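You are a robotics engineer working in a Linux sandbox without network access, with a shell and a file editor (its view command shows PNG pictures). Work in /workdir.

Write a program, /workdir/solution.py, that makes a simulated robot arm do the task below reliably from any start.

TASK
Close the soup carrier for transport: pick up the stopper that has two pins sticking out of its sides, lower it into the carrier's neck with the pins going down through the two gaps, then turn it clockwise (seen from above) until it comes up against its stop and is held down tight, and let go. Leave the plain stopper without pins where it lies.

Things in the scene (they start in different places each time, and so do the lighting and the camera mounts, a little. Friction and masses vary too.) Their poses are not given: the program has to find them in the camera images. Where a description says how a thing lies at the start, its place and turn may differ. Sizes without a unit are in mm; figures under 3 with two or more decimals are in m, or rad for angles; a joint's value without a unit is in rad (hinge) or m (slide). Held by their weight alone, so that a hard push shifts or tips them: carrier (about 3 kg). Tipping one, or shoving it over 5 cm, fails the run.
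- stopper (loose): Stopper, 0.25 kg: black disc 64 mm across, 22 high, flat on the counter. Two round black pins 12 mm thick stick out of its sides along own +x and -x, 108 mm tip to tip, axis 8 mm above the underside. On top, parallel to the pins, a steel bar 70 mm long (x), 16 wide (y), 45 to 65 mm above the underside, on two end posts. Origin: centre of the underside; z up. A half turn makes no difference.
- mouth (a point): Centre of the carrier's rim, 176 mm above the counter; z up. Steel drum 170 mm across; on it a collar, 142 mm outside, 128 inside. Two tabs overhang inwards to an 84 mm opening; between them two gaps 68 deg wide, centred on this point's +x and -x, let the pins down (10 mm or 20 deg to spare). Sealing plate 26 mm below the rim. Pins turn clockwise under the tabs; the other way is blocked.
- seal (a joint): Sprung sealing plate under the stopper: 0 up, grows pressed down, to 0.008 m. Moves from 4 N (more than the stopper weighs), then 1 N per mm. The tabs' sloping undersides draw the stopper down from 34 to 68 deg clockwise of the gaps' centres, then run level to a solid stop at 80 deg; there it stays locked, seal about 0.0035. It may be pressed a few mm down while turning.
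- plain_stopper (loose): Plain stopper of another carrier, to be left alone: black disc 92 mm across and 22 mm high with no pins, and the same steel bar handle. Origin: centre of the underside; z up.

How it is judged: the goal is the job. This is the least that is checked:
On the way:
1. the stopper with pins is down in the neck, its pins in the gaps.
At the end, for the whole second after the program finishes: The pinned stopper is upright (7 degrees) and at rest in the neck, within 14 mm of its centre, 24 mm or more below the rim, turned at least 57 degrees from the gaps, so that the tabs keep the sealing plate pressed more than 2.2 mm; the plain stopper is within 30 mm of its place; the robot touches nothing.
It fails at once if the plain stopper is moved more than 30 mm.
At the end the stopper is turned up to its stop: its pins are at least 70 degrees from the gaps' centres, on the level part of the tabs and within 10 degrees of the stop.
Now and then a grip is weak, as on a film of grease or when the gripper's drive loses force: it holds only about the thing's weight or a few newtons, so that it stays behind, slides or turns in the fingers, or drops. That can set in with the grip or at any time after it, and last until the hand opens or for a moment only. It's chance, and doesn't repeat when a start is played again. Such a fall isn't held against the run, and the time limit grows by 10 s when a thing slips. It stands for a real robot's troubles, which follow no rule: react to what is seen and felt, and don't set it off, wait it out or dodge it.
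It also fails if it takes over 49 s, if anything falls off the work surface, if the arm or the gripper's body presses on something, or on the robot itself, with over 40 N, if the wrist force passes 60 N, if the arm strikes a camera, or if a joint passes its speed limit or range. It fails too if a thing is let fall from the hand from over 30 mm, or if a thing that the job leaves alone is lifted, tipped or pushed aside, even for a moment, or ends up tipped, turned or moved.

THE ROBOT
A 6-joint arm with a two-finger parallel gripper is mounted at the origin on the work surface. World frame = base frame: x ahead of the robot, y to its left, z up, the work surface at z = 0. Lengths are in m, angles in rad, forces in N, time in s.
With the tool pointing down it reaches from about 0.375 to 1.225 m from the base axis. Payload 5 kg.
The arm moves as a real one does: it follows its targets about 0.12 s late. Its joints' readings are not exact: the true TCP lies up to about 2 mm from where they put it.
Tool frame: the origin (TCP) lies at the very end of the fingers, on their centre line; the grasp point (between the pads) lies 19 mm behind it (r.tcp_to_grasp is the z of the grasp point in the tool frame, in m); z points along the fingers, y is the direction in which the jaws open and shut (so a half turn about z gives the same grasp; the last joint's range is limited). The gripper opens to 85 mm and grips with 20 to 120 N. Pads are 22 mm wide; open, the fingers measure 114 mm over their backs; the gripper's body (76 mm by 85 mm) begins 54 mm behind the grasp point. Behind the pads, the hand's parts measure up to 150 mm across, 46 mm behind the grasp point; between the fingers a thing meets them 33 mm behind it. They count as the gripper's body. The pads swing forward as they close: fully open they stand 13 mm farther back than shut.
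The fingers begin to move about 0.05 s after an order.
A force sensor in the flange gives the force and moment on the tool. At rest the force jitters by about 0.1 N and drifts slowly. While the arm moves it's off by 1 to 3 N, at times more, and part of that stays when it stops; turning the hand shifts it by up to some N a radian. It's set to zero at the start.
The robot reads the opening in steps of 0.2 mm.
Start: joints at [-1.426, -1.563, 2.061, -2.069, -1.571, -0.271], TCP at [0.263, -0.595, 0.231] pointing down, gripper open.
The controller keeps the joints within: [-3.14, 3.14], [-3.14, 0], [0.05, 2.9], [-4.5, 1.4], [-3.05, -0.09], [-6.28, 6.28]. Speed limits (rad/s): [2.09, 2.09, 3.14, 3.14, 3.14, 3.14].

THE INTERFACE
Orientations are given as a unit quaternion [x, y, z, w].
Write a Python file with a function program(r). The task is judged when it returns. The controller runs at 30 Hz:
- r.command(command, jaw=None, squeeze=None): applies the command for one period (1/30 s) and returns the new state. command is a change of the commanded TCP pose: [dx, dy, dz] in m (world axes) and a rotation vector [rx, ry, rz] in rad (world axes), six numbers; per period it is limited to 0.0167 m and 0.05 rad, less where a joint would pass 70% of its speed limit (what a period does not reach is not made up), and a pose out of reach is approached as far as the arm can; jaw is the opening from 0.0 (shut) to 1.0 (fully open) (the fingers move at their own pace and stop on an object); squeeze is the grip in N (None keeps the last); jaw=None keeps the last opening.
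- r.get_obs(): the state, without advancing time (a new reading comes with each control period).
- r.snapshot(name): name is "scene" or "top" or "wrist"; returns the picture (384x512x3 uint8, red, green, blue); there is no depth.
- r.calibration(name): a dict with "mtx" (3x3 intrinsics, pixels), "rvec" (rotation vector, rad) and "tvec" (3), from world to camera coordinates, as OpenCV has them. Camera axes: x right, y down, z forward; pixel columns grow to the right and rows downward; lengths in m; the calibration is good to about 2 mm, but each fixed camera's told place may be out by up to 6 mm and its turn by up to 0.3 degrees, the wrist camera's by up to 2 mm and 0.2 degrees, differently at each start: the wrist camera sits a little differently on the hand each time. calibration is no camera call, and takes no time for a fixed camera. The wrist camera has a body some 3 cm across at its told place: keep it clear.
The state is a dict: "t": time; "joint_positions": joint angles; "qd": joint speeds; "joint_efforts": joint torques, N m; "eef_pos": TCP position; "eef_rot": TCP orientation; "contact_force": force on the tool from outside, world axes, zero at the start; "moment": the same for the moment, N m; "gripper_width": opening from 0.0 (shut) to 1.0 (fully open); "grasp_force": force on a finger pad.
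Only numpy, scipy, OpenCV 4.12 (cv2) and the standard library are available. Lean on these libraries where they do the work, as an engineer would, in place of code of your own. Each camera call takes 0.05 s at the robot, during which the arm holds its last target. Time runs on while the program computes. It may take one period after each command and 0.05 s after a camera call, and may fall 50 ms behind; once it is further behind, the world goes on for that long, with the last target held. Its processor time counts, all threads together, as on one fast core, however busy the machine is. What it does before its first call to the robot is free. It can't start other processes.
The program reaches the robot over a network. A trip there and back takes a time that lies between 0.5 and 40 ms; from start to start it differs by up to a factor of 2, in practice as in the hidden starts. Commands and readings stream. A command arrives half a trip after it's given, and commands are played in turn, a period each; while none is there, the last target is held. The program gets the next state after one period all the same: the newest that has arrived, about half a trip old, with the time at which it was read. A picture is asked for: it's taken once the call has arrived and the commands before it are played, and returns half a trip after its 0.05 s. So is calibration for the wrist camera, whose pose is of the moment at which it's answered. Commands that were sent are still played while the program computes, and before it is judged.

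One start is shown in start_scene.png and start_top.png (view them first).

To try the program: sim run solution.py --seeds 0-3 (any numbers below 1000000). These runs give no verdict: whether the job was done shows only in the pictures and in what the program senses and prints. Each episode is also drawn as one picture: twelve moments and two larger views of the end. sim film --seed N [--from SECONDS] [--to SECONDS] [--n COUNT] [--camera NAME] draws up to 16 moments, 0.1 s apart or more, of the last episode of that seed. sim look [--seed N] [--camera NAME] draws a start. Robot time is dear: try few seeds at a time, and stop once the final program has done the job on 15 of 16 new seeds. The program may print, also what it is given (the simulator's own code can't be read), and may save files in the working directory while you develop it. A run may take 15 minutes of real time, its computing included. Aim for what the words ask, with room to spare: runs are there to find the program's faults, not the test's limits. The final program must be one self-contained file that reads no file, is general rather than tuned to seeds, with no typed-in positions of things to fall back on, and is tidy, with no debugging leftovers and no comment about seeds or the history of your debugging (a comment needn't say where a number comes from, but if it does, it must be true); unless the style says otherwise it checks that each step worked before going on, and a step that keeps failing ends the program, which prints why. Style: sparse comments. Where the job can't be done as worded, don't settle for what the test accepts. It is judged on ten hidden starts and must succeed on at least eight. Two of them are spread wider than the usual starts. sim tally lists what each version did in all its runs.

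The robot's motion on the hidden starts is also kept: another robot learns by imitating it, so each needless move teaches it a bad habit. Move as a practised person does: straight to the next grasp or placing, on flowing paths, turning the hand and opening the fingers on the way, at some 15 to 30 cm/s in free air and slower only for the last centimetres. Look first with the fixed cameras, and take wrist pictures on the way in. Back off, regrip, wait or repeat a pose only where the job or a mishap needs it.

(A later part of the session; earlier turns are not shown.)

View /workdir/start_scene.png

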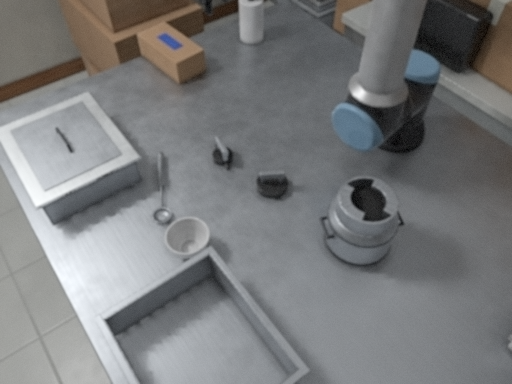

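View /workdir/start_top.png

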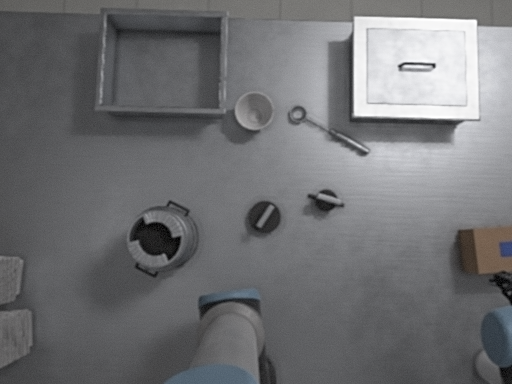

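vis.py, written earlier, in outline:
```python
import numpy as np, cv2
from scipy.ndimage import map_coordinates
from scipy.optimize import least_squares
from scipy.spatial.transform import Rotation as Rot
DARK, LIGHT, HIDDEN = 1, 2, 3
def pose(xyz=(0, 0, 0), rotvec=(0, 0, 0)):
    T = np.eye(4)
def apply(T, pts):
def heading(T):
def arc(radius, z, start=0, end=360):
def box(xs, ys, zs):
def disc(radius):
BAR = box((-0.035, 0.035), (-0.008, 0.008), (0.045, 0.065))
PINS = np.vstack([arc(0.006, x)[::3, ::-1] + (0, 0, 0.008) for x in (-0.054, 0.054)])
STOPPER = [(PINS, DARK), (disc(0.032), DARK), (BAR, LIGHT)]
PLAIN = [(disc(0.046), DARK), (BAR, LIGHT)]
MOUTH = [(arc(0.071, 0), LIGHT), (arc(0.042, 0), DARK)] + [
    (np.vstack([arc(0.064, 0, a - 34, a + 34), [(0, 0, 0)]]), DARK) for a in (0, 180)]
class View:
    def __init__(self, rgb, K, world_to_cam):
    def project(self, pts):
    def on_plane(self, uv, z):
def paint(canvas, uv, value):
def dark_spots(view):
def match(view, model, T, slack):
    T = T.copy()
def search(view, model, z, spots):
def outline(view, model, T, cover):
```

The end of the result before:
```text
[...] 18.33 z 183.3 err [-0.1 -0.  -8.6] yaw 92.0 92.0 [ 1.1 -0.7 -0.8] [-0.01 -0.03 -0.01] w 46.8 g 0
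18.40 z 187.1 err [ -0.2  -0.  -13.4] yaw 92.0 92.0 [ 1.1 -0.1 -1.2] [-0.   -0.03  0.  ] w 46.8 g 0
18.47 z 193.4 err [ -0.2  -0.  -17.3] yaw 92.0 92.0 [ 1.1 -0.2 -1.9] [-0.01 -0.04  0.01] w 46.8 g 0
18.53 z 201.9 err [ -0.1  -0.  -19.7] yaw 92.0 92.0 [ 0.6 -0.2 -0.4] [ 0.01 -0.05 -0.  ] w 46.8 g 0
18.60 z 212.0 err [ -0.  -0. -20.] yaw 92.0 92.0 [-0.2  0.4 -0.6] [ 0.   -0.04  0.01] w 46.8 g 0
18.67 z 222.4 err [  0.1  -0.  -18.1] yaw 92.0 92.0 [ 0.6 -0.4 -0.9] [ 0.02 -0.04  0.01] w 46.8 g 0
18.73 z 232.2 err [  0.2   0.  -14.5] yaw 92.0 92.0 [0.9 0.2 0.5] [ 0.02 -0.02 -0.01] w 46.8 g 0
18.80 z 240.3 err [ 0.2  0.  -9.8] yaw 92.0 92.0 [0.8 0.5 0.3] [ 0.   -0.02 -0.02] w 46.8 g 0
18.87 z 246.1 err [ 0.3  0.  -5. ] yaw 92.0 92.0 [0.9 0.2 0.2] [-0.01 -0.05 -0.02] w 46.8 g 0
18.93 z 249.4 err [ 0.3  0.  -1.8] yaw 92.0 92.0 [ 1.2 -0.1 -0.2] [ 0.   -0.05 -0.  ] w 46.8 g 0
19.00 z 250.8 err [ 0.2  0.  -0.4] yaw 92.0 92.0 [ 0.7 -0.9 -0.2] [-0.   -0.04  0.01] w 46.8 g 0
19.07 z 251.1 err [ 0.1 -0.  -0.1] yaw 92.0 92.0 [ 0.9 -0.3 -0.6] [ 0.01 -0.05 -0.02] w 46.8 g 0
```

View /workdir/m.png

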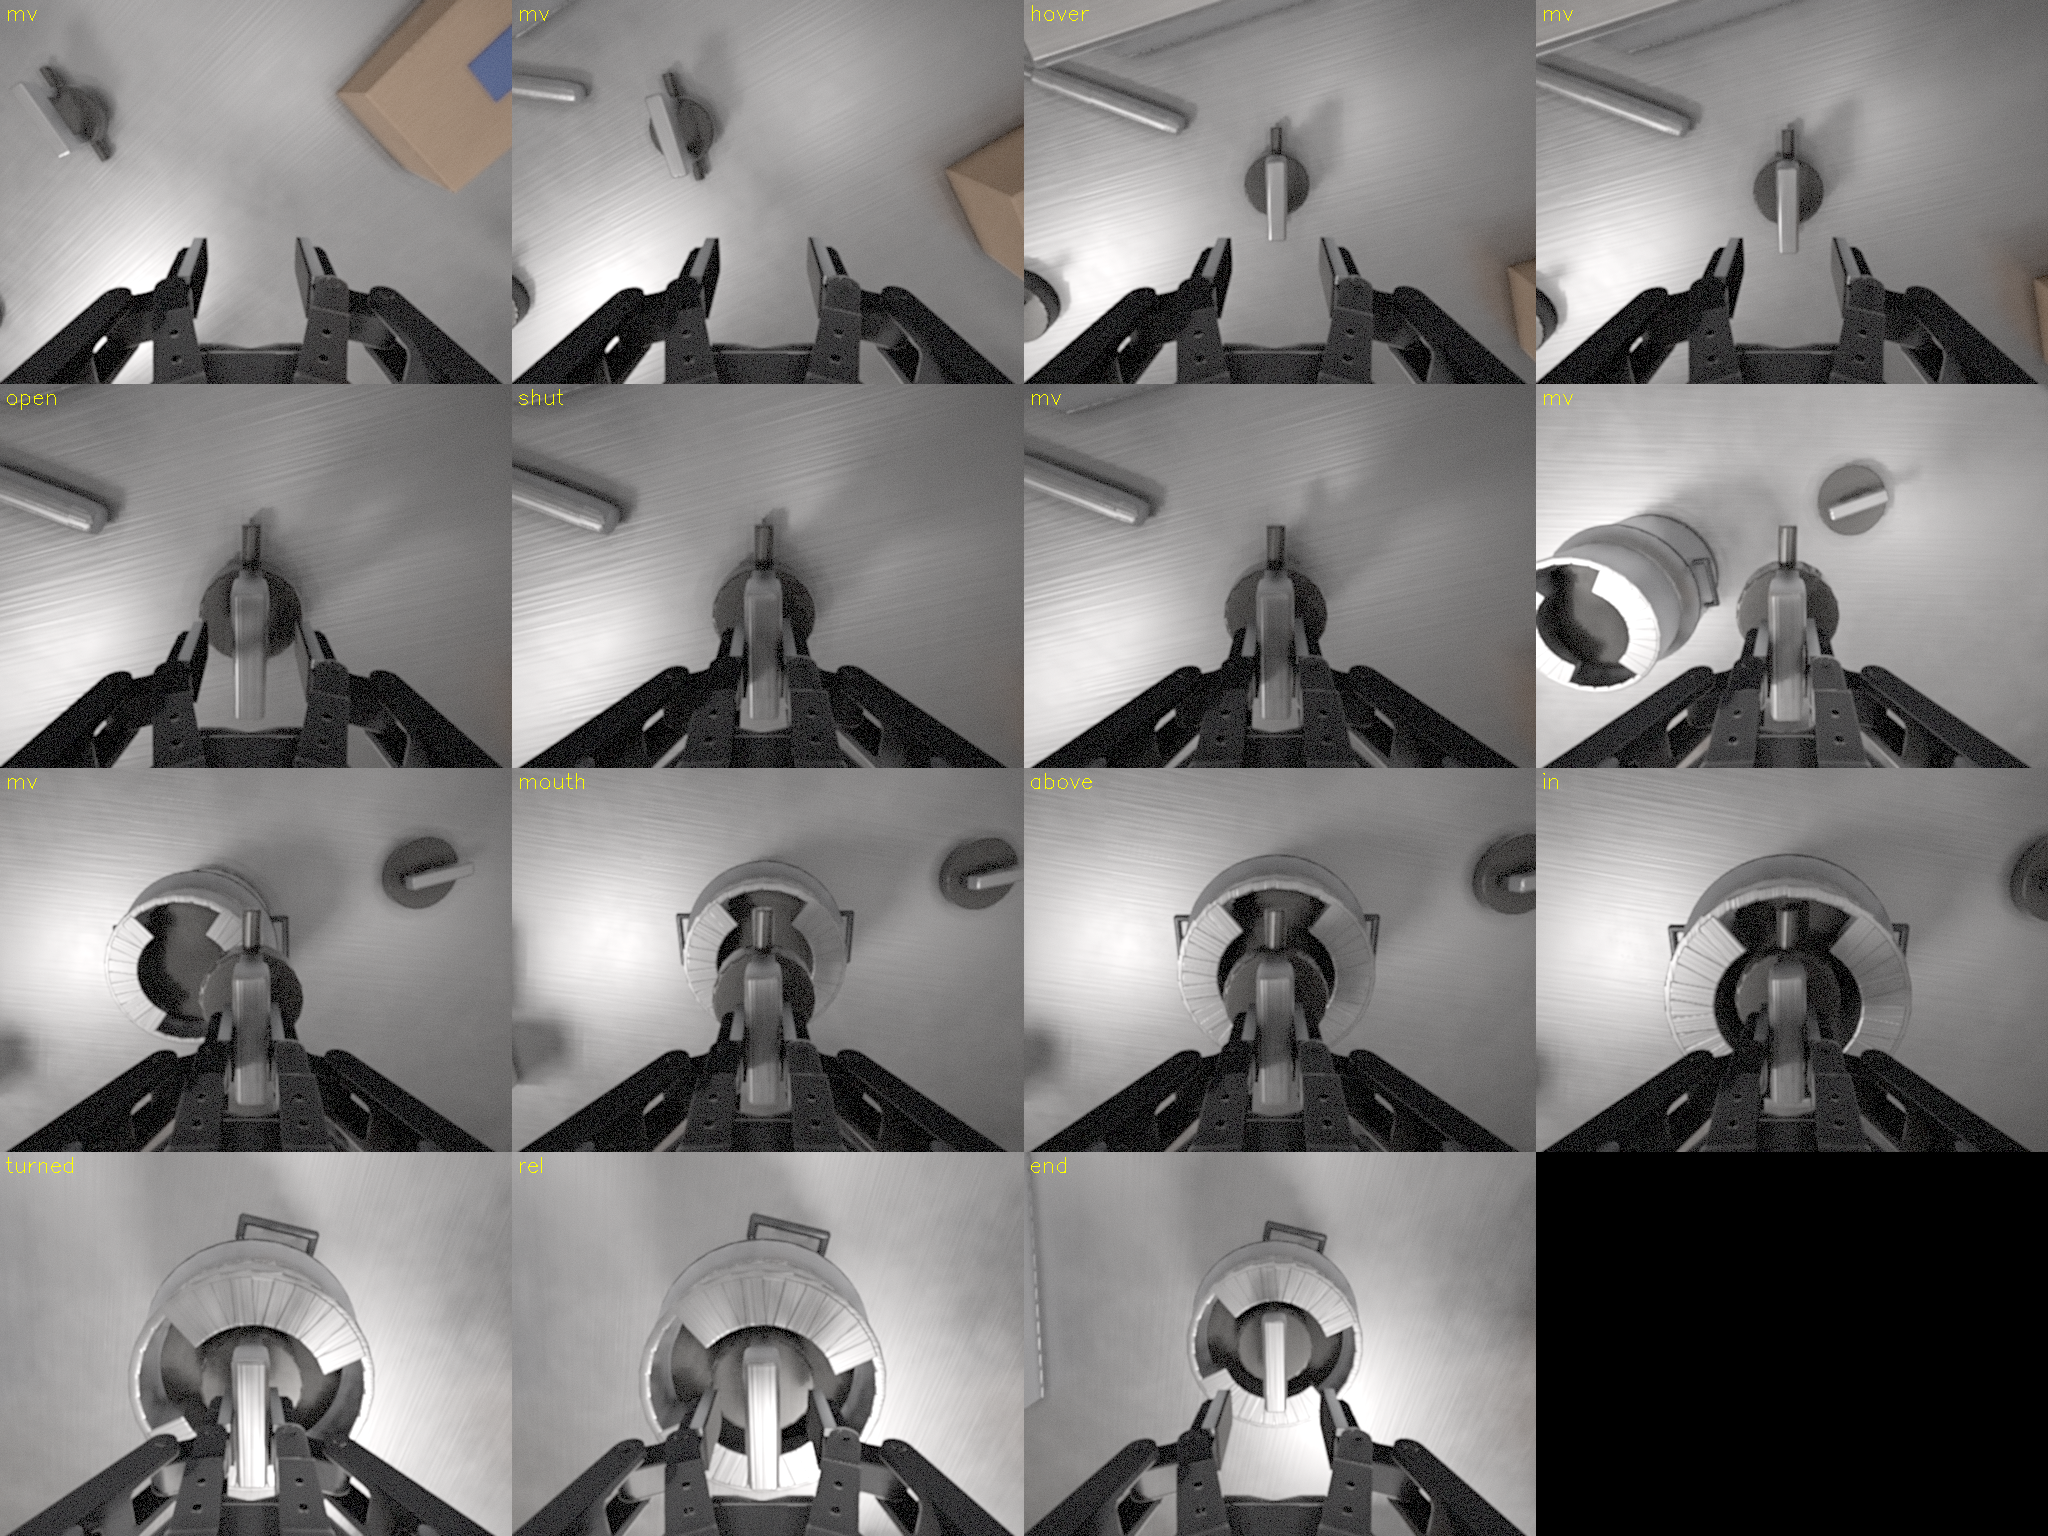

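```bash
cd /workdir; cat >> vis.py <<'E'

def hand_parts(T, width):
    """Rough convex shapes of the two fingers and the body, in the world."""
    g = width / 2
    finger = np.vstack([box((-0.012, 0.012), (g, g + 0.009), (0.001, -0.02)),
                        box((-0.016, 0.016), (g, g + 0.028), (-0.037,))])
    link = np.vstack([finger[8:], box((-0.021, 0.021), (g, 0.075), (-0.065, -0.09))])
    parts = [p * (1, side, 1) for p in (finger, link) for side in (-1, 1)]
    return [apply(T, p) for p in parts + [box((-0.02, 0.02), (-0.043, 0.043), (-0.07, -0.09))]]
E
cat > t3.py <<'E'
import pickle,sys,time
from vis import *
np.set_printoptions(precision=1,suppress=True,linewidth=200)
def tcp(o): return pose(o['eef_pos'],Rot.from_quat(o['eef_rot']).as_rotvec())
out=[]
def draw(v,dbg,cover):
    im=cv2.resize((255*(v.rgb/255)**.6).astype(np.uint8)[...,::-1],None,fx=2,fy=2)
    for c in cover: cv2.polylines(im,[cv2.convexHull((v.project(c)*2).astype(np.int32))],True,(255,100,0))
    for uv,g in dbg:
        for p,k in zip(uv,g): cv2.circle(im,tuple((p*2+.5).round().astype(int)),1,(0,255,0) if k else (0,0,255),-1)
    out.append(im[150:700,280:730])
for key in(246384,31787):
  d=pickle.load(open(f'data/p1_{key}.pkl','rb'))
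  for i,(n,im,a,b,c) in enumerate(d['pics']):
    for f in ((0,.25,.5,1) if n=='mv' else (1,)):
        o={k:a[k]*(1-f)+b[k]*f for k in('eef_pos','eef_rot')};H=tcp(o)
        v=View(im,d['K'],d['HE']@np.linalg.inv(H));cov=hand_parts(H,b['gripper_width']*.085);dbg=[]
        t=time.process_time()
        s=f'{n} {f} '
        if i<6:
            q,T=fit(v,STOPPER,d['S2'],[.01,.01,1e-3,1e-5,1e-5,.1],(12,6,3,2),cov,dbg);s+=f"S {q:.2f} {(T[:3,3]-d['S2'][:3,3])*1e3} {np.degrees(heading(T)-heading(d['S2'])):.1f}"
            if i==5: G=np.linalg.inv(H)@T
        else:
            S=H@G
            q,T=fit(v,STOPPER,S,[.004,.001,.004,1e-5,.1,.02],(6,3,2),cov,dbg);E=np.linalg.inv(S)@T
            s+=f"G {q:.2f} {E[:3,3]*1e3} {np.degrees(Rot.from_matrix(E[:3,:3]).as_rotvec())}"
            if i>6:
                q,T=fit(v,MOUTH,d['M2']@pose(rotvec=(0,0,-.15*(i>11))),[.01,.01,1e-3,1e-5,1e-5,.1],(12,6,3,2),cov+([apply(S,p) for p,_ in STOPPER] if i<14 else []),dbg);s+=f" M {q:.2f} {(T[:3,3]-d['M2'][:3,3])*1e3} {np.degrees(heading(T)-heading(d['M2'])):.1f}"
        print(s,round(time.process_time()-t,3))
    if i in(2,5,6,8,9,11,12,14): draw(v,dbg,cov)
cv2.imwrite('m.png',np.vstack([np.hstack(out[i:i+4]) for i in range(0,16,4)]))
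E
python3 t3.py
```

View /workdir/m.png

```text
mv 0 S 0.61 [-2.1 -1.4  0. ] -0.4 0.011
mv 0.25 S 0.60 [ 0.7  2.3 -0. ] 0.1 0.01
mv 0.5 S 0.44 [ 3.5  5.5 -0. ] 0.1 0.01
mv 1 S 0.46 [2.3 6.9 0. ] -0.5 0.01
mv 0 S 0.65 [-2.9 -1.9 -0.3] -1.3 0.011
mv 0.25 S 0.62 [ 0.3  0.7 -0.3] -0.7 0.011
mv 0.5 S 0.59 [ 3.1  3.2 -0.3] -0.2 0.011
mv 1 S 0.53 [ 9.3  8.1 -0.1] -1.1 0.01
hover 1 S 0.75 [-0.1  0.  -0.6] 0.0 0.01
mv 0 S 0.81 [-0.2  0.3 -0.8] -0.3 0.011
mv 0.25 S 0.65 [-0.1 -0.1 -0.7] 0.1 0.011
mv 0.5 S 0.59 [ 0.2 -0.1 -0.6] 0.2 0.011
mv 1 S 0.44 [ 0.7  0.4 -0.6] -0.9 0.011
open 1 S 0.58 [-0.9  0.4 -0.2] -0.0 0.01
shut 1 S 0.79 [-1.4  0.2 -0.1] -0.3 0.009
mv 0 G 0.85 [ 0.2  0.  -1.9] [0.  0.4 0.2] 0.008
mv 0.25 G 0.85 [ 0.2  0.  -1.9] [0.  0.4 0.2] 0.008
mv 0.5 G 0.85 [ 0.2  0.  -1.9] [0.  0.4 0.2] 0.008
mv 1 G 0.85 [ 0.2  0.  -1.9] [0.  0.4 0.2] 0.008
mv 0 G 0.94 [ 0.2 -0.1 -1.5] [-0.   0.6 -0. ] M 0.96 [-0.6 -5.5 -0.4] 1.6 0.018
mv 0.25 G 0.94 [ 0.2 -0.1 -1.5] [-0.   0.6 -0. ] M 0.96 [-2.6 -0.6 -0.3] 1.8 0.018
mv 0.5 G 0.94 [ 0.2 -0.1 -1.5] [-0.   0.6 -0. ] M 0.96 [-4.7  4.4 -0.3] 2.0 0.018
mv 1 G 0.94 [ 0.2 -0.1 -1.5] [-0.   0.6 -0. ] M 0.87 [-8.9 14.2 -0.2] -1.9 0.018
mv 0 G 0.67 [ 0.3 -0.1 -1.1] [-0.   0.2 -0.1] M 0.85 [ 0.3 -3.2  0.1] 0.5 0.018
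mv 0.25 G 0.67 [ 0.3 -0.1 -1.1] [-0.   0.2 -0.1] M 0.85 [-0.8  0.   0.1] 0.6 0.018
mv 0.5 G 0.67 [ 0.3 -0.1 -1.1] [-0.   0.2 -0.1] M 0.85 [-1.8  3.2  0.1] 0.8 0.019
mv 1 G 0.67 [ 0.3 -0.1 -1.1] [-0.   0.2 -0.1] M 0.85 [-3.9  9.7  0.1] 1.0 0.018
mouth 1 G 0.58 [ 0.2 -0.2 -1.6] [-0.   0.4 -0.2] M 0.94 [-0.  -0.1 -0.1] 0.3 0.019
above 1 G 0.47 [ 1.4 -0.1 -0.3] [-0.  -0.7 -0.1] M 0.94 [-0.1 -0.1  0.2] 0.2 0.019
in 1 G 0.35 [ 1.2 -0.1  0.4] [-0.  -1.3 -0.3] M 0.92 [-0.3 -0.1  0.3] 0.1 0.018
turned 1 G 0.40 [-3.4 -0.2  0.2] [ 0.  3. -0.] M 0.81 [-0.   1.1  0.8] -11.0 0.019
rel 1 G 0.34 [-2.7 -0.8 -1.7] [0.  3.7 0.2] M 0.81 [0.1 1.1 0.9] -11.0 0.019
end 1 G 0.12 [ 3.3 -0.4  0.3] [0.  4.1 0.3] M 0.82 [0.4 1.4 0.6] -11.3 0.019
mv 0 S 0.63 [-3.5 -4.1  0. ] -0.8 0.01
mv 0.25 S 0.64 [-0.3  0.4 -0.1] -0.1 0.01
mv 0.5 S 0.63 [ 2.8  4.9 -0.1] 0.7 0.01
mv 1 S 0.36 [2.2 8.3 0. ] -1.2 0.01
mv 0 S 0.78 [-4.2 -4.1 -0.4] -0.7 0.011
mv 0.25 S 0.77 [-0.4 -0.5 -0.4] -0.1 0.01
mv 0.5 S 0.71 [ 3.3  3.1 -0.4] 0.4 0.011
mv 1 S 0.61 [10.1  9.7 -0.4] 1.6 0.01
hover 1 S 0.78 [-0.  -0.1 -0.6] 0.2 0.01
mv 0 S 0.78 [-1.   0.4 -0.6] -0.1 0.01
mv 0.25 S 0.62 [-0.8  0.3 -0.6] -0.1 0.01
mv 0.5 S 0.54 [-0.4 -0.  -0.6] -0.1 0.011
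mv 1 S 0.48 [-0.4 -0.1 -0.3] 0.1 0.011
open 1 S 0.66 [-1.2  0.6 -0.4] 0.1 0.01
shut 1 S 0.82 [-0.5  1.8 -0.1] 0.1 0.009
mv 0 G 0.76 [ 0.5 -0.1 -1.7] [-0.   0.6 -0.1] 0.008
mv 0.25 G 0.76 [ 0.5 -0.1 -1.7] [-0.   0.6 -0.1] 0.008
mv 0.5 G 0.76 [ 0.5 -0.1 -1.7] [-0.   0.6 -0.1] 0.008
mv 1 G 0.76 [ 0.5 -0.1 -1.7] [-0.   0.6 -0.1] 0.007
mv 0 G 0.82 [ 0.5 -0.2 -1.2] [ 0.   0.6 -0.1] M 0.84 [ 2.3 -8.3 -0.1] -0.6 0.019
mv 0.25 G 0.82 [ 0.5 -0.2 -1.2] [ 0.   0.6 -0.1] M 0.84 [-1.2 -2.1 -0.1] 0.2 0.019
mv 0.5 G 0.82 [ 0.5 -0.2 -1.2] [ 0.   0.6 -0.1] M 0.83 [-4.6  4.  -0.1] 0.9 0.018
mv 1 G 0.82 [ 0.5 -0.2 -1.2] [ 0.   0.6 -0.1] M 0.26 [-5.5  0.6 -0. ] -2.9 0.019
mv 0 G 0.68 [ 1.   0.1 -2.2] [0.  0.1 0.1] M 0.89 [ 0.4 -4.7  0.1] -0.3 0.019
mv 0.25 G 0.68 [ 1.   0.1 -2.2] [0.  0.1 0.1] M 0.89 [-0.4 -1.3  0.1] 0.2 0.019
mv 0.5 G 0.68 [ 1.   0.1 -2.2] [0.  0.1 0.1] M 0.89 [-1.1  2.1  0.1] 0.6 0.019
mv 1 G 0.68 [ 1.   0.1 -2.2] [0.  0.1 0.1] M 0.89 [-2.7  8.9  0.1] 1.5 0.019
mouth 1 G 0.62 [ 3.2 -0.2  0.4] [-0.  -2.7  0.1] M 0.91 [ 0.  0. -0.] 0.0 0.018
above 1 G 0.57 [ 4.3 -0.1 -0.1] [-0.  -3.5  0.3] M 0.90 [-0.2 -0.1  0.1] -0.3 0.019
in 1 G 0.25 [-2.1 -0.   0.1] [0.  3.  0.1] M 0.88 [-0.5  0.1  0.1] -0.4 0.018
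turned 1 G 0.35 [-4.1 -0.2 -0.5] [ 0.   4.6 -0. ] M 0.82 [0.9 1.7 0.8] -10.5 0.019
rel 1 G 0.28 [-4.   1.2 -1.4] [-0.   4.9 -0.5] M 0.83 [1.  1.7 0.7] -10.7 0.019
end 1 G 0.09 [ 2.9 -0.5  0.4] [0.  1.7 0.4] M 0.81 [1.1 1.8 0.5] -11.3 0.019
```

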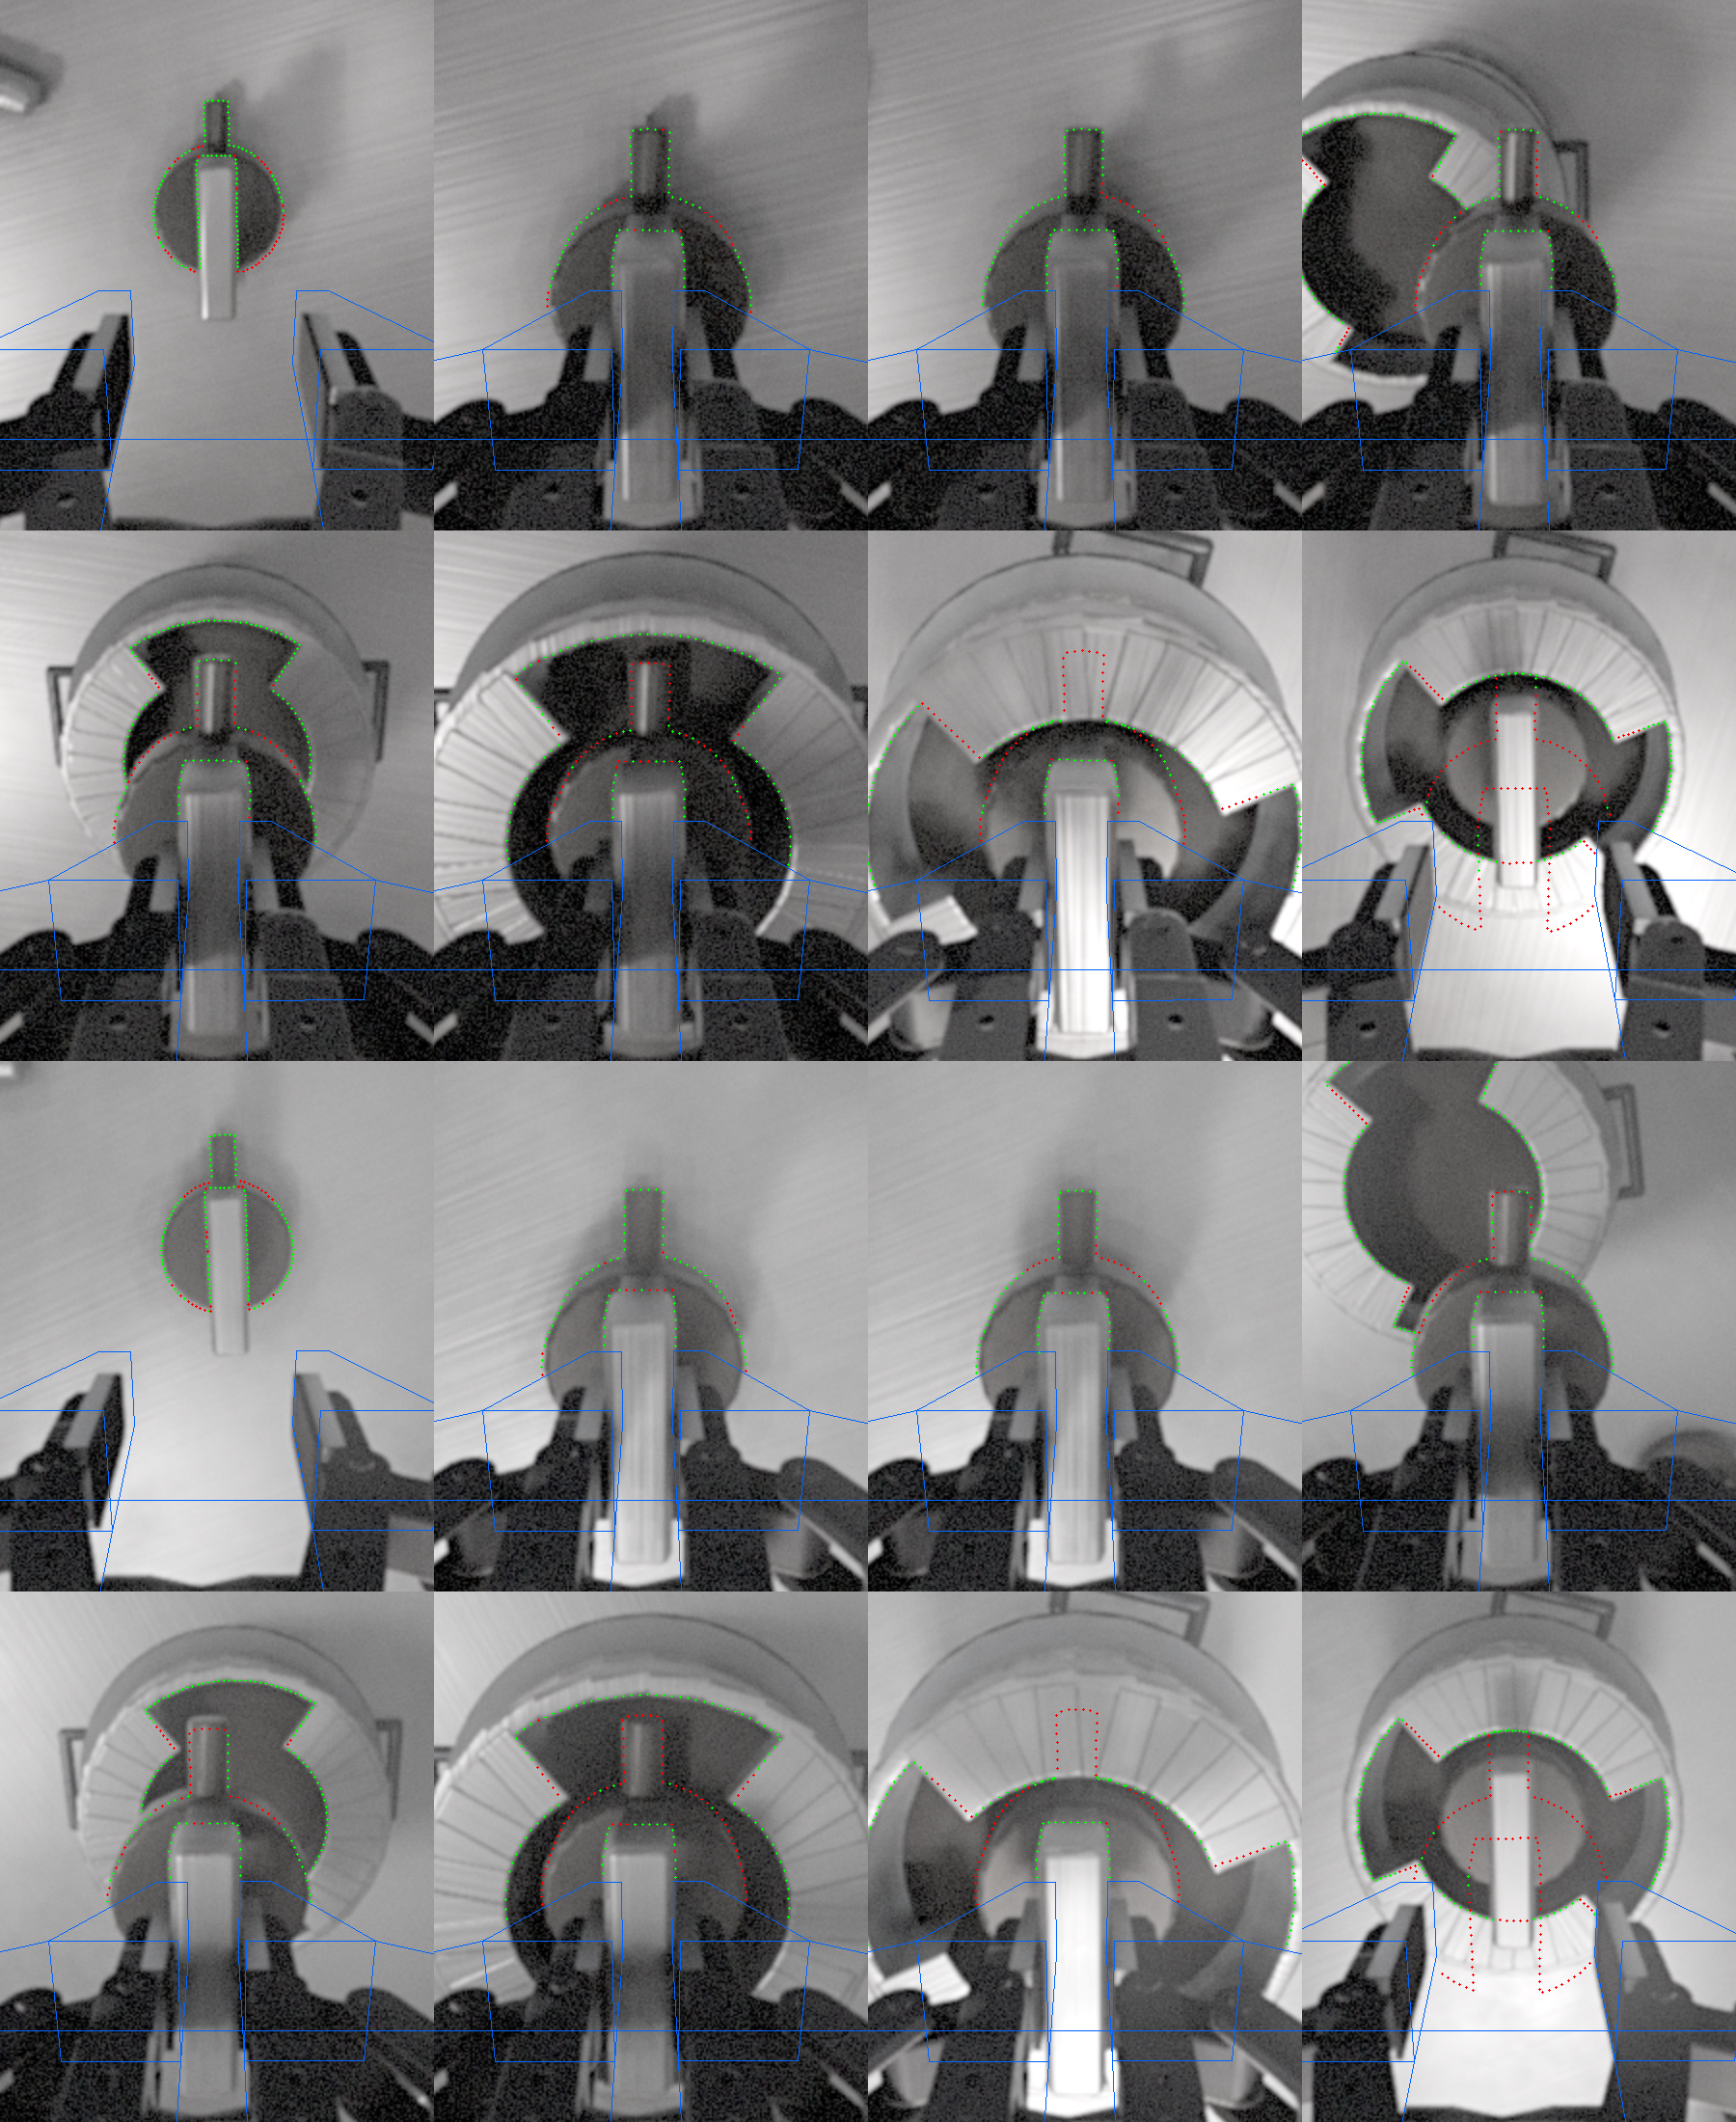

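```bash
cd /workdir; cat > t4.py <<'E'
import pickle
from vis import *
def tcp(o): return pose(o['eef_pos'],Rot.from_quat(o['eef_rot']).as_rotvec())
for h in (31,32,32.5,33,34):
  MO = [(arc(0.071, 0), LIGHT), (arc(0.042, 0), DARK)] + [(np.vstack([arc(0.064, 0, a - h, a + h), [(0, 0, 0)]]), DARK) for a in (0, 180)]
  s=f'{h}: '
  for key in(246384,31787):
    d=pickle.load(open(f'data/p1_{key}.pkl','rb'))
    for i in(9,10,11,12,14):
        n,im,a,b,c=d['pics'][i];H=tcp(b);v=View(im,d['K'],d['HE']@np.linalg.inv(H));cov=hand_parts(H,b['gripper_width']*.085)
        S=H@pose((0,0,.036),(np.pi,0,0))
        q,T=fit(v,MO,d['M2']@pose(rotvec=(0,0,-.15*(i>11))),[.01,.01,1e-3,1e-5,1e-5,.1],(12,6,3,2),cov+([apply(S,p) for p,_ in STOPPER] if i<14 else []))
        s+=f"{q:.2f}/{np.degrees(heading(T)-heading(H))%180:.1f} "
  print(s)
E
python3 t4.py
```

```text
31: 0.93/178.9 0.88/178.9 0.84/0.6 0.82/77.2 0.84/78.1 0.85/2.4 0.88/178.4 0.81/179.4 0.82/77.4 0.83/78.1 
32: 0.92/0.4 0.88/0.2 0.88/1.2 0.90/77.2 0.91/77.5 0.92/1.8 0.88/179.4 0.87/179.7 0.91/77.2 0.89/77.5 
32.5: 0.94/0.6 0.89/0.0 0.87/0.3 0.90/77.5 0.92/77.6 0.95/1.8 0.91/179.5 0.89/179.4 0.91/77.3 0.92/77.5 
33: 0.97/0.7 0.96/180.0 0.89/0.1 0.90/77.5 0.90/77.4 0.98/1.8 0.96/179.5 0.92/179.5 0.91/77.4 0.90/77.4 
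34: 0.94/1.0 0.94/0.2 0.92/0.1 0.80/77.2 0.82/76.7 0.91/2.3 0.89/179.7 0.88/179.6 0.82/77.5 0.81/76.7
```

```bash
cd /workdir; cat > solution.py <<'E'
"""Close the soup carrier: pick up the pinned stopper, lower it into the neck and turn it to its stop."""
import cv2
import numpy as np
from scipy.ndimage import map_coordinates
from scipy.signal.windows import tukey
from scipy.spatial.transform import Rotation, Slerp

cv2.setNumThreads(1)

PERIOD = 1 / 30
RIM_Z = 0.176
PLATE_Z = RIM_Z - 0.026
GRIP_Z = 0.036  # fingertips above the stopper's underside
PRESS = 0.005
OPENING = 0.55
SQUEEZE = 60
BAR_WIDTH = (0.012, 0.018)
LOCKED = np.radians(74)
FIXED = 1e-6


class Mishap(Exception):
    pass


# ---------------------------------------------------------------- geometry

def pose(xyz=(0, 0, 0), rotvec=(0, 0, 0)):
    T = np.eye(4)
    T[:3, :3] = cv2.Rodrigues(np.array(rotvec, float))[0]
    T[:3, 3] = np.ravel(xyz)
    return T


def apply(T, pts):
    return pts @ T[:3, :3].T + T[:3, 3]


def heading(T):
    return np.arctan2(T[1, 0], T[0, 0])


def half_turn(angle):
    return (angle + np.pi / 2) % np.pi - np.pi / 2


def arc(radius, z, start=0, end=360):
    a = np.radians(np.linspace(start, end, 37))
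    return np.c_[radius * np.cos(a), radius * np.sin(a), np.full(len(a), z)]


def box(xs, ys, zs):
    return np.array([(x, y, z) for x in xs for y in ys for z in zs], float)


# A model is a list of convex parts with their shades, the farthest from a camera above first.
DARK, LIGHT, HIDDEN = 1, 2, 3
PINS = np.vstack([arc(0.006, x)[::3, ::-1] + (0, 0, 0.008) for x in (-0.054, 0.054)])
DISC = np.vstack([arc(0.032, 0), arc(0.032, 0.022)])
BAR = box((-0.035, 0.035), (-0.008, 0.008), (0.045, 0.065))
STOPPER = [(PINS, DARK), (DISC, DARK), (BAR, LIGHT)]
MOUTH = [(arc(0.071, 0), LIGHT), (arc(0.042, 0), DARK)] + [
    (np.vstack([arc(0.064, 0, a - 33, a + 33), [(0, 0, 0)]]), DARK) for a in (0, 180)]


def hand_parts(hand, width):
    g = width / 2
    knuckle = box((-0.014, 0.014), (g, g + 0.022), (0.037,))
    finger = np.vstack([knuckle, box((-0.011, 0.011), (g, g + 0.008), (0, 0.02))])
    link = np.vstack([knuckle, box((-0.02, 0.02), (g, 0.075), (0.065, 0.09))])
    palm = box((-0.02, 0.01), (-0.043, 0.043), (0.07, 0.09))
    return [apply(hand, p * (1, side, 1)) for p in (finger, link, palm) for side in (-1, 1)]


# ---------------------------------------------------------------- vision

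class View:
    def __init__(self, rgb, K, world_to_camera, cover=()):
        self.gray = cv2.GaussianBlur(rgb.astype(np.float32).mean(2), (0, 0), 0.7) + 15
        self.log = np.log(self.gray)
        self.K, self.T, self.cover = K, world_to_camera, list(cover)
        self.centre = np.linalg.inv(world_to_camera)[:3, 3]

    def project(self, pts):
        q = apply(self.T, pts) @ self.K.T
        return q[..., :2] / np.maximum(q[..., 2:], 0.01)

    def on_plane(self, uv, z):
        ray = self.T[:3, :3].T @ np.linalg.solve(self.K, [uv[0], uv[1], 1])
        return self.centre + ray * (z - self.centre[2]) / ray[2]


def paint(canvas, uv, value):
    cv2.fillConvexPoly(canvas, cv2.convexHull(np.round(uv * 16).astype(np.int32)), value, shift=4)


def outline(view, model, T):
    """Points on the model's visible borders, and image normals towards their lighter side."""
    labels = np.zeros(view.gray.shape, np.uint8)
    parts = [view.project(apply(T, pts)) for pts, _ in model]
    for i, uv in enumerate(parts):
        paint(labels, uv, i + 1)
    for pts in view.cover:
        paint(labels, view.project(pts), len(model) + 1)
    shades = np.array([LIGHT] + [shade for _, shade in model] + [HIDDEN])
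    points, normals = [], []
    for i, (uv, (pts, shade)) in enumerate(zip(parts, model)):
        ring = cv2.convexHull(uv.astype(np.float32), returnPoints=False).ravel()
        ring = np.append(ring, ring[0])
        side = np.diff(uv[ring], axis=0)
        length = np.hypot(*side.T) + 1e-9
        along = np.interp(np.arange(90) / 90 * length.sum(), np.r_[0, length.cumsum()], np.arange(len(ring)))
        k, f = along.astype(int), along[:, None] % 1
        p = pts[ring[k]] * (1 - f) + pts[ring[k + 1]] * f
        n = side[k, ::-1] * (1, -1) / length[k, None]
        at = view.project(apply(T, p))
        inner, outer = (map_coordinates(labels, (at + d * n).T[::-1], order=0, cval=len(model) + 1)
                        for d in (-1.5, 2.5))
        keep = (inner == i + 1) & (shades[outer] != shade) & (shades[outer] != HIDDEN)
        points.append(p[keep])
        normals.append(n[keep] * (1 if shade == DARK else -1))
    return np.vstack(points), np.vstack(normals)


def find_edges(view, at, normals, reach):
    """Offset of the strongest nearby edge along each normal, and whether there is one."""
    d = np.arange(-reach - 1, reach + 1.1, 0.5)
    line = map_coordinates(view.gray, (at[:, None] + d[:, None] * normals[:, None]).T[::-1],
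                           order=1, mode="nearest").T
    rise = (line[:, 4:] - line[:, :-4]) / (2 * line.mean(1, keepdims=True))
    d = d[2:-2]
    best = (rise * np.exp(-0.5 * (d / reach) ** 2)).argmax(1)[:, None]
    peak = np.take_along_axis(rise, best, 1)
    weight = np.maximum(rise - 0.6 * peak, 0) * (abs(d - d[best]) <= 1.5)
    return weight @ d / (weight.sum(1) + 1e-9), peak[:, 0] > 0.04


def fit(view, model, start, doubt, reaches):
    """Pull the model onto the picture's edges. `doubt` is the start's spread in its six own axes.
    Returns the share of the outline that lies on an edge, and the pose."""
    def placed(x):
        return start @ pose(*np.split(x * doubt, 2))

    def across(x):
        return (view.project(apply(placed(x), pts)) * normals).sum(1)

    x = np.zeros(6)
    for reach in reaches:
        pts, normals = outline(view, model, placed(x))
        if len(pts) < 20:
            return 0.0, start
        offset, found = find_edges(view, view.project(apply(placed(x), pts)), normals, reach)
        here = across(x)
        J = np.array([across(x + 0.01 * u) - here for u in np.eye(6)]).T / 0.01
        for _ in range(4):
            miss = across(x) - here - offset
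            w = 0.3 * found / (1 + (4 * miss / reach) ** 2)
            x = x - np.linalg.solve(J.T @ (J * w[:, None]) + np.eye(6), J.T @ (w * miss) + x)
    return np.mean(found & (abs(miss) < 1.3)), placed(x)


def upright(shift, rise, turn):
    return np.array([shift, shift, rise, FIXED, FIXED, turn])


def dark_spots(view):
    closed = cv2.morphologyEx(view.log, cv2.MORPH_CLOSE, np.ones((45, 45), np.uint8))
    depth = cv2.GaussianBlur(closed - view.log, (0, 0), 7)
    v, u = np.nonzero((depth == cv2.dilate(depth, np.ones((15, 15), np.uint8))) & (depth > 0.1))
    return [uv for uv in zip(u, v) if 0.3 < np.hypot(*view.on_plane(uv, 0)[:2]) < 1.1]


def match(view, model, T, slack):
    """Best correlation of the drawn model within `slack` pixels of pose T, and the pose shifted there."""
    parts = [view.project(apply(T, pts)) for pts, _ in model]
    dark = np.vstack([uv for uv, (_, shade) in zip(parts, model) if shade == DARK])
    corner = np.floor(dark.min(0)).astype(int) - 3
    size = np.ceil(dark.max(0)).astype(int) + 4 - corner
    drawn = np.ones(size[::-1], np.float32)
    for uv, (_, shade) in zip(parts, model):
        paint(drawn, uv - corner, float(shade != DARK))
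    patch = cv2.getRectSubPix(view.log, tuple(size + 2 * slack), tuple(corner + (size - 1) / 2))
    _, score, _, at = cv2.minMaxLoc(cv2.matchTemplate(patch, drawn, cv2.TM_CCOEFF_NORMED))
    T = T.copy()
    T[:3, 3] = view.on_plane(view.project(T[:3, 3]) + at - slack, T[2, 3])
    return score, T


def best(results):
    return max(results, key=lambda result: result[0])


def search(view, model, z, spots):
    """Find an upright model at height z in a fixed camera's picture."""
    turns = np.radians(np.arange(0, 180, 15))
    matches = [best(match(view, model, pose(view.on_plane(uv, z), (0, 0, a)), 9) for a in turns) for uv in spots]
    results = []
    for score, T in sorted(matches, key=lambda m: -m[0])[:4]:
        share, T = fit(view, model, T, upright(0.005, FIXED, 0.2), (3, 2, 2))
        results.append((score * share, T))
    return best(results)


# ---------------------------------------------------------------- motion

def stroke(delta, speed, seconds=0.0):
    """Steps of a smooth straight move by `delta` (x, y, z, yaw, pitch, roll), lasting at least `seconds`."""
    distance = max(np.linalg.norm(delta[:3]), 0.24 * np.linalg.norm(delta[3:]), 1e-6)
    speed = min(speed, np.sqrt(0.65 * distance))
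    ramp = speed / 0.65
    duration = max(distance / speed + ramp, seconds, 0.2)
    ramp = min(duration - distance / speed, duration / 2)
    shape = tukey(int(np.ceil(duration / PERIOD)) + 2, 2 * ramp / duration)[1:-1]
    return np.outer(shape / shape.sum(), delta)


def vector(x=0.0, y=0.0, z=0.0, yaw=0.0):
    return np.array([x, y, z, yaw, 0, 0])


FLIP = Rotation.from_rotvec((np.pi, 0, 0))


class Arm:
    """Plays overlapping strokes. The hand's frame is the tool's, flipped so that z points up."""

    def __init__(self, r):
        self.r = r
        calibration = r.calibration("wrist")
        self.state = r.get_obs()
        self.K = calibration["mtx"]
        self.hand_to_camera = pose(calibration["tvec"], calibration["rvec"]) @ self.hand
        self.target = np.r_[self.state["eef_pos"], Rotation.from_matrix(self.hand[:3, :3]).as_euler("ZYX")]
        self.plan = np.zeros((0, 6))
        self.jaw = OPENING
        self.holding = False

    @property
    def hand(self):
        return pose(self.state["eef_pos"], (Rotation.from_quat(self.state["eef_rot"]) * FLIP).as_rotvec())

    @property
    def width(self):
        return self.state["gripper_width"] * 0.085

    @property
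    def goal(self):
        return self.target + self.plan.sum(0)

    def add(self, steps, delay=0):
        delay = max(delay, 0)
        self.plan = np.pad(self.plan, ((0, max(delay + len(steps) - len(self.plan), 0)), (0, 0)))
        self.plan[delay:delay + len(steps)] += steps

    def offset_to(self, T):
        """From the planned goal to pose T, or to T turned by a half turn if that is nearer."""
        delta = np.r_[T[:3, 3], Rotation.from_matrix(T[:3, :3]).as_euler("ZYX")] - self.goal
        delta[3] = half_turn(delta[3])
        return delta

    def step(self):
        delta = self.plan[0] if len(self.plan) else np.zeros(6)
        self.plan = self.plan[1:]
        before, after = Rotation.from_euler("ZYX", [self.target[3:], self.target[3:] + delta[3:]])
        self.target = self.target + delta
        self.state = self.r.command(np.r_[delta[:3], (after * before.inv()).as_rotvec()], self.jaw, SQUEEZE)

    def play(self, leave=0):
        while len(self.plan) > leave:
            self.step()
            self.watch()

    def wait(self, seconds):
        self.add(np.zeros((round(seconds / PERIOD), 6)))
        self.play()

    def watch(self):
        if np.linalg.norm(self.state["contact_force"]) > 25:
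            self.halt()
            raise Mishap("the hand ran into something")
        if self.holding and not BAR_WIDTH[0] < self.width < BAR_WIDTH[1]:
            raise Mishap("the bar is no longer square between the pads")

    def halt(self):
        """Drop the plan and take the target back to where the hand is."""
        back = np.r_[self.state["eef_pos"] - self.target[:3], half_turn(heading(self.hand) - self.target[3]), 0, 0]
        steps = int(max(np.linalg.norm(back[:3]) / 0.012, abs(back[3]) / 0.04)) + 1
        self.plan = np.tile(back / steps, (steps, 1))
        while len(self.plan):
            self.step()

    def look(self):
        """A wrist picture, with the hand's pose at the moment of exposure."""
        before = self.r.get_obs()
        rgb = self.r.snapshot("wrist")
        after = self.state = self.r.get_obs()
        f = np.clip(1 - 0.05 / max(after["t"] - before["t"], 0.05), 0, 1)
        turn = Slerp([0, 1], Rotation.from_quat([before["eef_rot"], after["eef_rot"]]))(f)
        hand = pose((1 - f) * before["eef_pos"] + f * after["eef_pos"], (turn * FLIP).as_rotvec())
        return View(rgb, self.K, self.hand_to_camera @ np.linalg.inv(hand), hand_parts(hand, self.width)), hand

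    def look_from(self, name):
        calibration = self.r.calibration(name)
        return View(self.r.snapshot(name), calibration["mtx"], pose(calibration["tvec"], calibration["rvec"]))


# ---------------------------------------------------------------- the job

GRIP = pose((0, 0, GRIP_Z))
LEVEL = np.array([1, 1, 0, 1, 1, 1])


class Job:
    def __init__(self, r):
        self.arm = Arm(r)
        self.mouth = self.stopper = None

    def survey(self):
        view = self.arm.look_from("top")
        spots = dark_spots(view)
        q, self.mouth = search(view, MOUTH, RIM_Z, spots)
        q2, self.stopper = search(view, STOPPER, 0, spots)
        print("survey", q, q2, self.mouth[:2, 3], self.stopper[:2, 3])

    def travel(self, T, height, underhang, speed_down):
        """Plan up, across and down to T as one flowing path; returns the steps left when the descent begins."""
        arm = self.arm
        across = stroke(arm.offset_to(T) * LEVEL, 0.27)
        climb = height - arm.goal[2]
        vertical = stroke(vector(z=climb), 0.22, 0 if climb > 0 else len(across) * PERIOD)
        z = arm.goal[2] + vertical[:, 2].cumsum()
        delay = 0
        if climb > 0:
            delay = np.searchsorted(z, min(height, GRIP_Z + 0.025))
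            near = np.linalg.norm(arm.goal[:2] + across[:, :2].cumsum(0) - self.mouth[:2, 3], axis=1) < 0.17
            if near.any():
                delay = max(delay, np.searchsorted(z, RIM_Z + underhang + 0.02) - near.argmax())
        arm.add(vertical)
        arm.add(across, delay)

    def grasp(self):
        arm = self.arm
        self.travel(self.stopper, self.stopper[2, 3] + 0.13, 0, 0.2)
        arm.add(stroke(vector(z=self.stopper[2, 3] + GRIP_Z - arm.goal[2]), 0.15), len(arm.plan) - 12)
        arm.play(leave=27)
        view, _ = arm.look()
        _, start = match(view, STOPPER, self.stopper, 20)
        share, seen = fit(view, STOPPER, start, upright(0.01, 0.001, 0.1), (6, 3, 2))
        print("grasp", _, share, (seen - self.stopper)[:3, 3])
        self.mouth[:2, 3] += (seen - self.stopper)[:2, 3]
        self.stopper = seen
        arm.add(stroke(arm.offset_to(seen) * LEVEL, 0.1, 0.45))
        arm.play(leave=2)
        arm.jaw = 0
        for _ in range(25):
            arm.step()
            if arm.state["grasp_force"] > 0.5 * SQUEEZE:
                break
        else:
            raise Mishap("the fingers got no firm hold")
        arm.holding = True

    def carry(self):
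        arm = self.arm
        self.travel(self.mouth, RIM_Z + GRIP_Z + 0.035, GRIP_Z, 0.1)
        arm.play(leave=9)
        view, hand = arm.look()
        view.cover += [apply(hand @ np.linalg.inv(GRIP), pts) for pts, _ in STOPPER]
        share, seen = fit(view, MOUTH, self.mouth, upright(0.01, 0.001, 0.1), (12, 6, 3, 2))
        print("mouth", share, (seen - self.mouth)[:3, 3])
        self.mouth = seen
        arm.add(stroke(arm.offset_to(seen) * LEVEL, 0.1, 0.35))

    def lower(self):
        arm = self.arm
        arm.add(stroke(vector(z=PLATE_Z + GRIP_Z + 0.009 - arm.goal[2]), 0.1))
        arm.add(stroke(vector(z=-0.022), 0.022), len(arm.plan) - 4)
        forces = []
        while len(arm.plan):
            arm.play(len(arm.plan) - 1)
            forces.append(arm.state["contact_force"][2])
            if arm.hand[2, 3] < PLATE_Z + GRIP_Z + 0.005 and forces[-1] - np.median(forces[-9:]) > 2.8:
                break
        else:
            raise Mishap("no plate")
        print("plate", arm.hand[2, 3])
        arm.plan = np.zeros((0, 6))
        arm.add(stroke(vector(z=arm.hand[2, 3] - PRESS - arm.goal[2]), 0.03))

    def turned(self, T):
        return half_turn(heading(self.mouth) - heading(T) - np.radians(40)) + np.radians(40)

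    def turn(self):
        arm = self.arm
        arm.add(stroke(vector(yaw=self.turned(arm.hand) - np.radians(73)), 0.27), 1)
        arm.add(stroke(vector(yaw=-np.radians(14)), 0.03), len(arm.plan) - 3)
        torques = []
        while len(arm.plan):
            arm.play(len(arm.plan) - 1)
            torques.append(arm.state["moment"][2])
            if self.turned(arm.hand) > np.radians(70) and torques[-1] - np.median(torques[-15:]) > 0.1:
                print("stop", np.degrees(self.turned(arm.hand)), np.round(torques[-20:], 2))
                arm.halt()
                break
        view, hand = arm.look()
        view.cover += [apply(hand @ np.linalg.inv(GRIP), pts) for pts, _ in STOPPER[1:]]
        share, self.mouth = fit(view, MOUTH, self.mouth, upright(0.005, 0.001, 0.1), (12, 6, 3, 2))
        print("turned", share, np.degrees(self.turned(hand)), (hand - self.mouth)[:3, 3])

    def release(self):
        arm = self.arm
        arm.holding, arm.jaw = False, OPENING
        arm.wait(0.2)
        arm.add(stroke(vector(z=0.08), 0.2))
        arm.play()
        arm.look()


def program(r):
    job = Job(r)
    try:
        job.survey()
        job.grasp()
        job.carry()
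        job.lower()
        job.turn()
        job.release()
    except Mishap as mishap:
        print("MISHAP", job.arm.state["t"], mishap)
        job.arm.plan = job.arm.plan[:0]
        job.arm.holding = False
        for _ in range(4):
            job.arm.look()
            job.arm.wait(0.2)
        job.arm.look_from("top")
        job.arm.look_from("scene")
E
cat > wrap.txt <<'E'

import pickle as _p
class _Rec:
    def __init__(s,r): s.r=r;s.log=[];s.pics=[];s.cal={};s.tcp_to_grasp=r.tcp_to_grasp
    def command(s,c,jaw=None,squeeze=None):
        o=s.r.command(c,jaw=jaw,squeeze=squeeze);s.log.append((o,np.array(c),jaw));return o
    def get_obs(s): return s.r.get_obs()
    def calibration(s,n):
        c=s.r.calibration(n);s.cal[n]=c
        if n=='wrist': s.o0=s.r.get_obs()
        return c
    def snapshot(s,n):
        a=s.r.get_obs();im=s.r.snapshot(n);s.pics.append((n,im,a,s.r.get_obs()));return im
_program=program
def program(r):
    w=_Rec(r)
    try: _program(w)
    finally:
        k=f"{int(abs(w.cal['top']['tvec'][0])*1e7)}_{np.random.default_rng().integers(1000)}"
        print('KEY',k)
        _p.dump(dict(log=w.log,pics=w.pics,cal=w.cal,o0=w.o0),open(f'runs/{k}.pkl','wb'))
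E
mkdir -p runs; cat > go.sh <<'E'
cat solution.py $2 wrap.txt > dev.py; sim run dev.py --seeds $1 | grep -v "drawn, picture" | sed 's/(forces smoothed.*limit)//' | tee -a all.log
E
sh go.sh 2-7
```

```text
seed 2: ran (11.01 s, 0.29 s of it while the program computed)
  peaks : {'wrist_N': 5.93, 'joint_speed': 0.34}
  printed:
    survey 0.8332935571670532 0.8078588843345642 [0.58026437 0.1560515 ] [ 0.47218892 -0.29031583]
    grasp 0.6792755126953125 0.638095238095238 [-0.00746634  0.00257866 -0.00021235]
    mouth 0.9652173913043478 [ 0.00052923 -0.00320528 -0.00030526]
    plate 0.18575116417940124
    stop 78.0700517228458 [0.09 0.1  0.1  0.09 0.11 0.09 0.09 0.1  0.11 0.1  0.09 0.08 0.08 0.09
     0.09 0.1  0.13 0.13 0.16 0.22]
    turned 0.9010989010989011 77.94377657629967 [-3.16581455e-05 -1.11677896e-03  5.14572230e-03]
    KEY 366905_537
seed 3: ran (11.32 s, 0.38 s of it while the program computed)
  peaks : {'wrist_N': 6.7, 'joint_speed': 0.34}
  printed:
    survey 0.7931265830993652 0.7880112704108743 [0.47910886 0.22408177] [ 0.53364894 -0.42810195]
    grasp 0.7168673872947693 0.648854961832061 [ 0.00075987  0.00753789 -0.00030096]
    mouth 1.0 [-3.94116856e-04 -4.55451341e-03  8.26731340e-05]
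    plate 0.18581736436252674
    stop 75.98758348041387 [0.13 0.11 0.12 0.11 0.12 0.12 0.12 0.12 0.13 0.11 0.11 0.11 0.13 0.13
     0.13 0.11 0.12 0.14 0.21 0.26]
    turned 0.9191919191919192 76.4933963085325 [ 0.00204699 -0.0003874   0.00448941]
    KEY 126032_139
seed 4: ran (11.42 s, 0.28 s of it while the program computed)
  peaks : {'wrist_N': 6.99, 'joint_speed': 0.34}
  printed:
    survey 0.8179376125335693 0.8084377646446228 [0.45057758 0.26416628] [ 0.52509045 -0.30247487]
    grasp 0.5978556275367737 0.6476190476190476 [ 0.00641672  0.00145742 -0.00017416]
    mouth 0.9166666666666666 [-2.97533107e-03  1.52508068e-05 -5.15011947e-04]
    plate 0.185766434198193
    stop 77.60773693506309 [0.1  0.1  0.1  0.11 0.1  0.11 0.11 0.1  0.1  0.1  0.1  0.11 0.12 0.12
     0.1  0.1  0.11 0.13 0.16 0.22]
    turned 0.9183673469387755 77.8531314918134 [-0.00010793 -0.00071236  0.00638406]
    KEY 131785_190
seed 5: ran (11.28 s, 0.4 s of it while the program computed)
  peaks : {'wrist_N': 8.54, 'joint_speed': 0.45}
  printed:
    survey 0.8047630786895752 0.7624431820142836 [0.47681587 0.11906765] [ 0.51761578 -0.09473108]
    grasp 0.3942532241344452 0.5882352941176471 [ 0.00164719 -0.00696997 -0.00017281]
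    mouth 0.9615384615384616 [-1.35180580e-03  5.56276549e-03 -3.83165295e-05]
    plate 0.1864546614918908
    stop 75.2887000595136 [0.23 0.2  0.22 0.21 0.23 0.23 0.2  0.21 0.23 0.21 0.22 0.22 0.22 0.22
     0.24 0.23 0.25 0.27 0.33 0.36]
    turned 0.9207920792079208 75.79280426627737 [ 0.00059126 -0.00250709  0.0059109 ]
    KEY 183607_341
seed 6: ran (9.01 s, 0.33 s of it while the program computed)
  peaks : {'wrist_N': 19.14, 'joint_speed': 0.35}
  printed:
    survey 0.8518849015235901 0.7750658216716358 [0.58911517 0.2673157 ] [ 0.64977255 -0.18835394]
    grasp 0.3855614960193634 0.1523809523809524 [ 5.29091957e-03 -8.76584045e-03 -3.43923639e-05]
    mouth 0.7638888888888888 [ 0.00112587  0.01234687 -0.00012966]
    MISHAP 6.4833 the hand ran into something
    KEY 371269_135
seed 7: ran (11.54 s, 0.53 s of it while the program computed)
  peaks : {'wrist_N': 6.97, 'joint_speed': 0.34}
  printed:
    survey 0.7947969436645508 0.7365503341920915 [0.48356707 0.26575434] [ 0.52095914 -0.30392477]
    grasp 0.75181645154953 0.6102941176470589 [ 0.00030659  0.00263512 -0.00019157]
    mouth 0.926829268292683 [ 0.00147094  0.00157176 -0.00060032]
    plate 0.18577205846686576
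    stop 76.90853455303338 [0.1  0.12 0.12 0.12 0.1  0.12 0.11 0.13 0.12 0.12 0.13 0.11 0.1  0.12
     0.13 0.12 0.12 0.14 0.18 0.23]
    turned 0.8888888888888888 77.53609934956405 [-9.42252159e-04  6.76493582e-05  4.70022690e-03]
    KEY 175932_199
6 run
```

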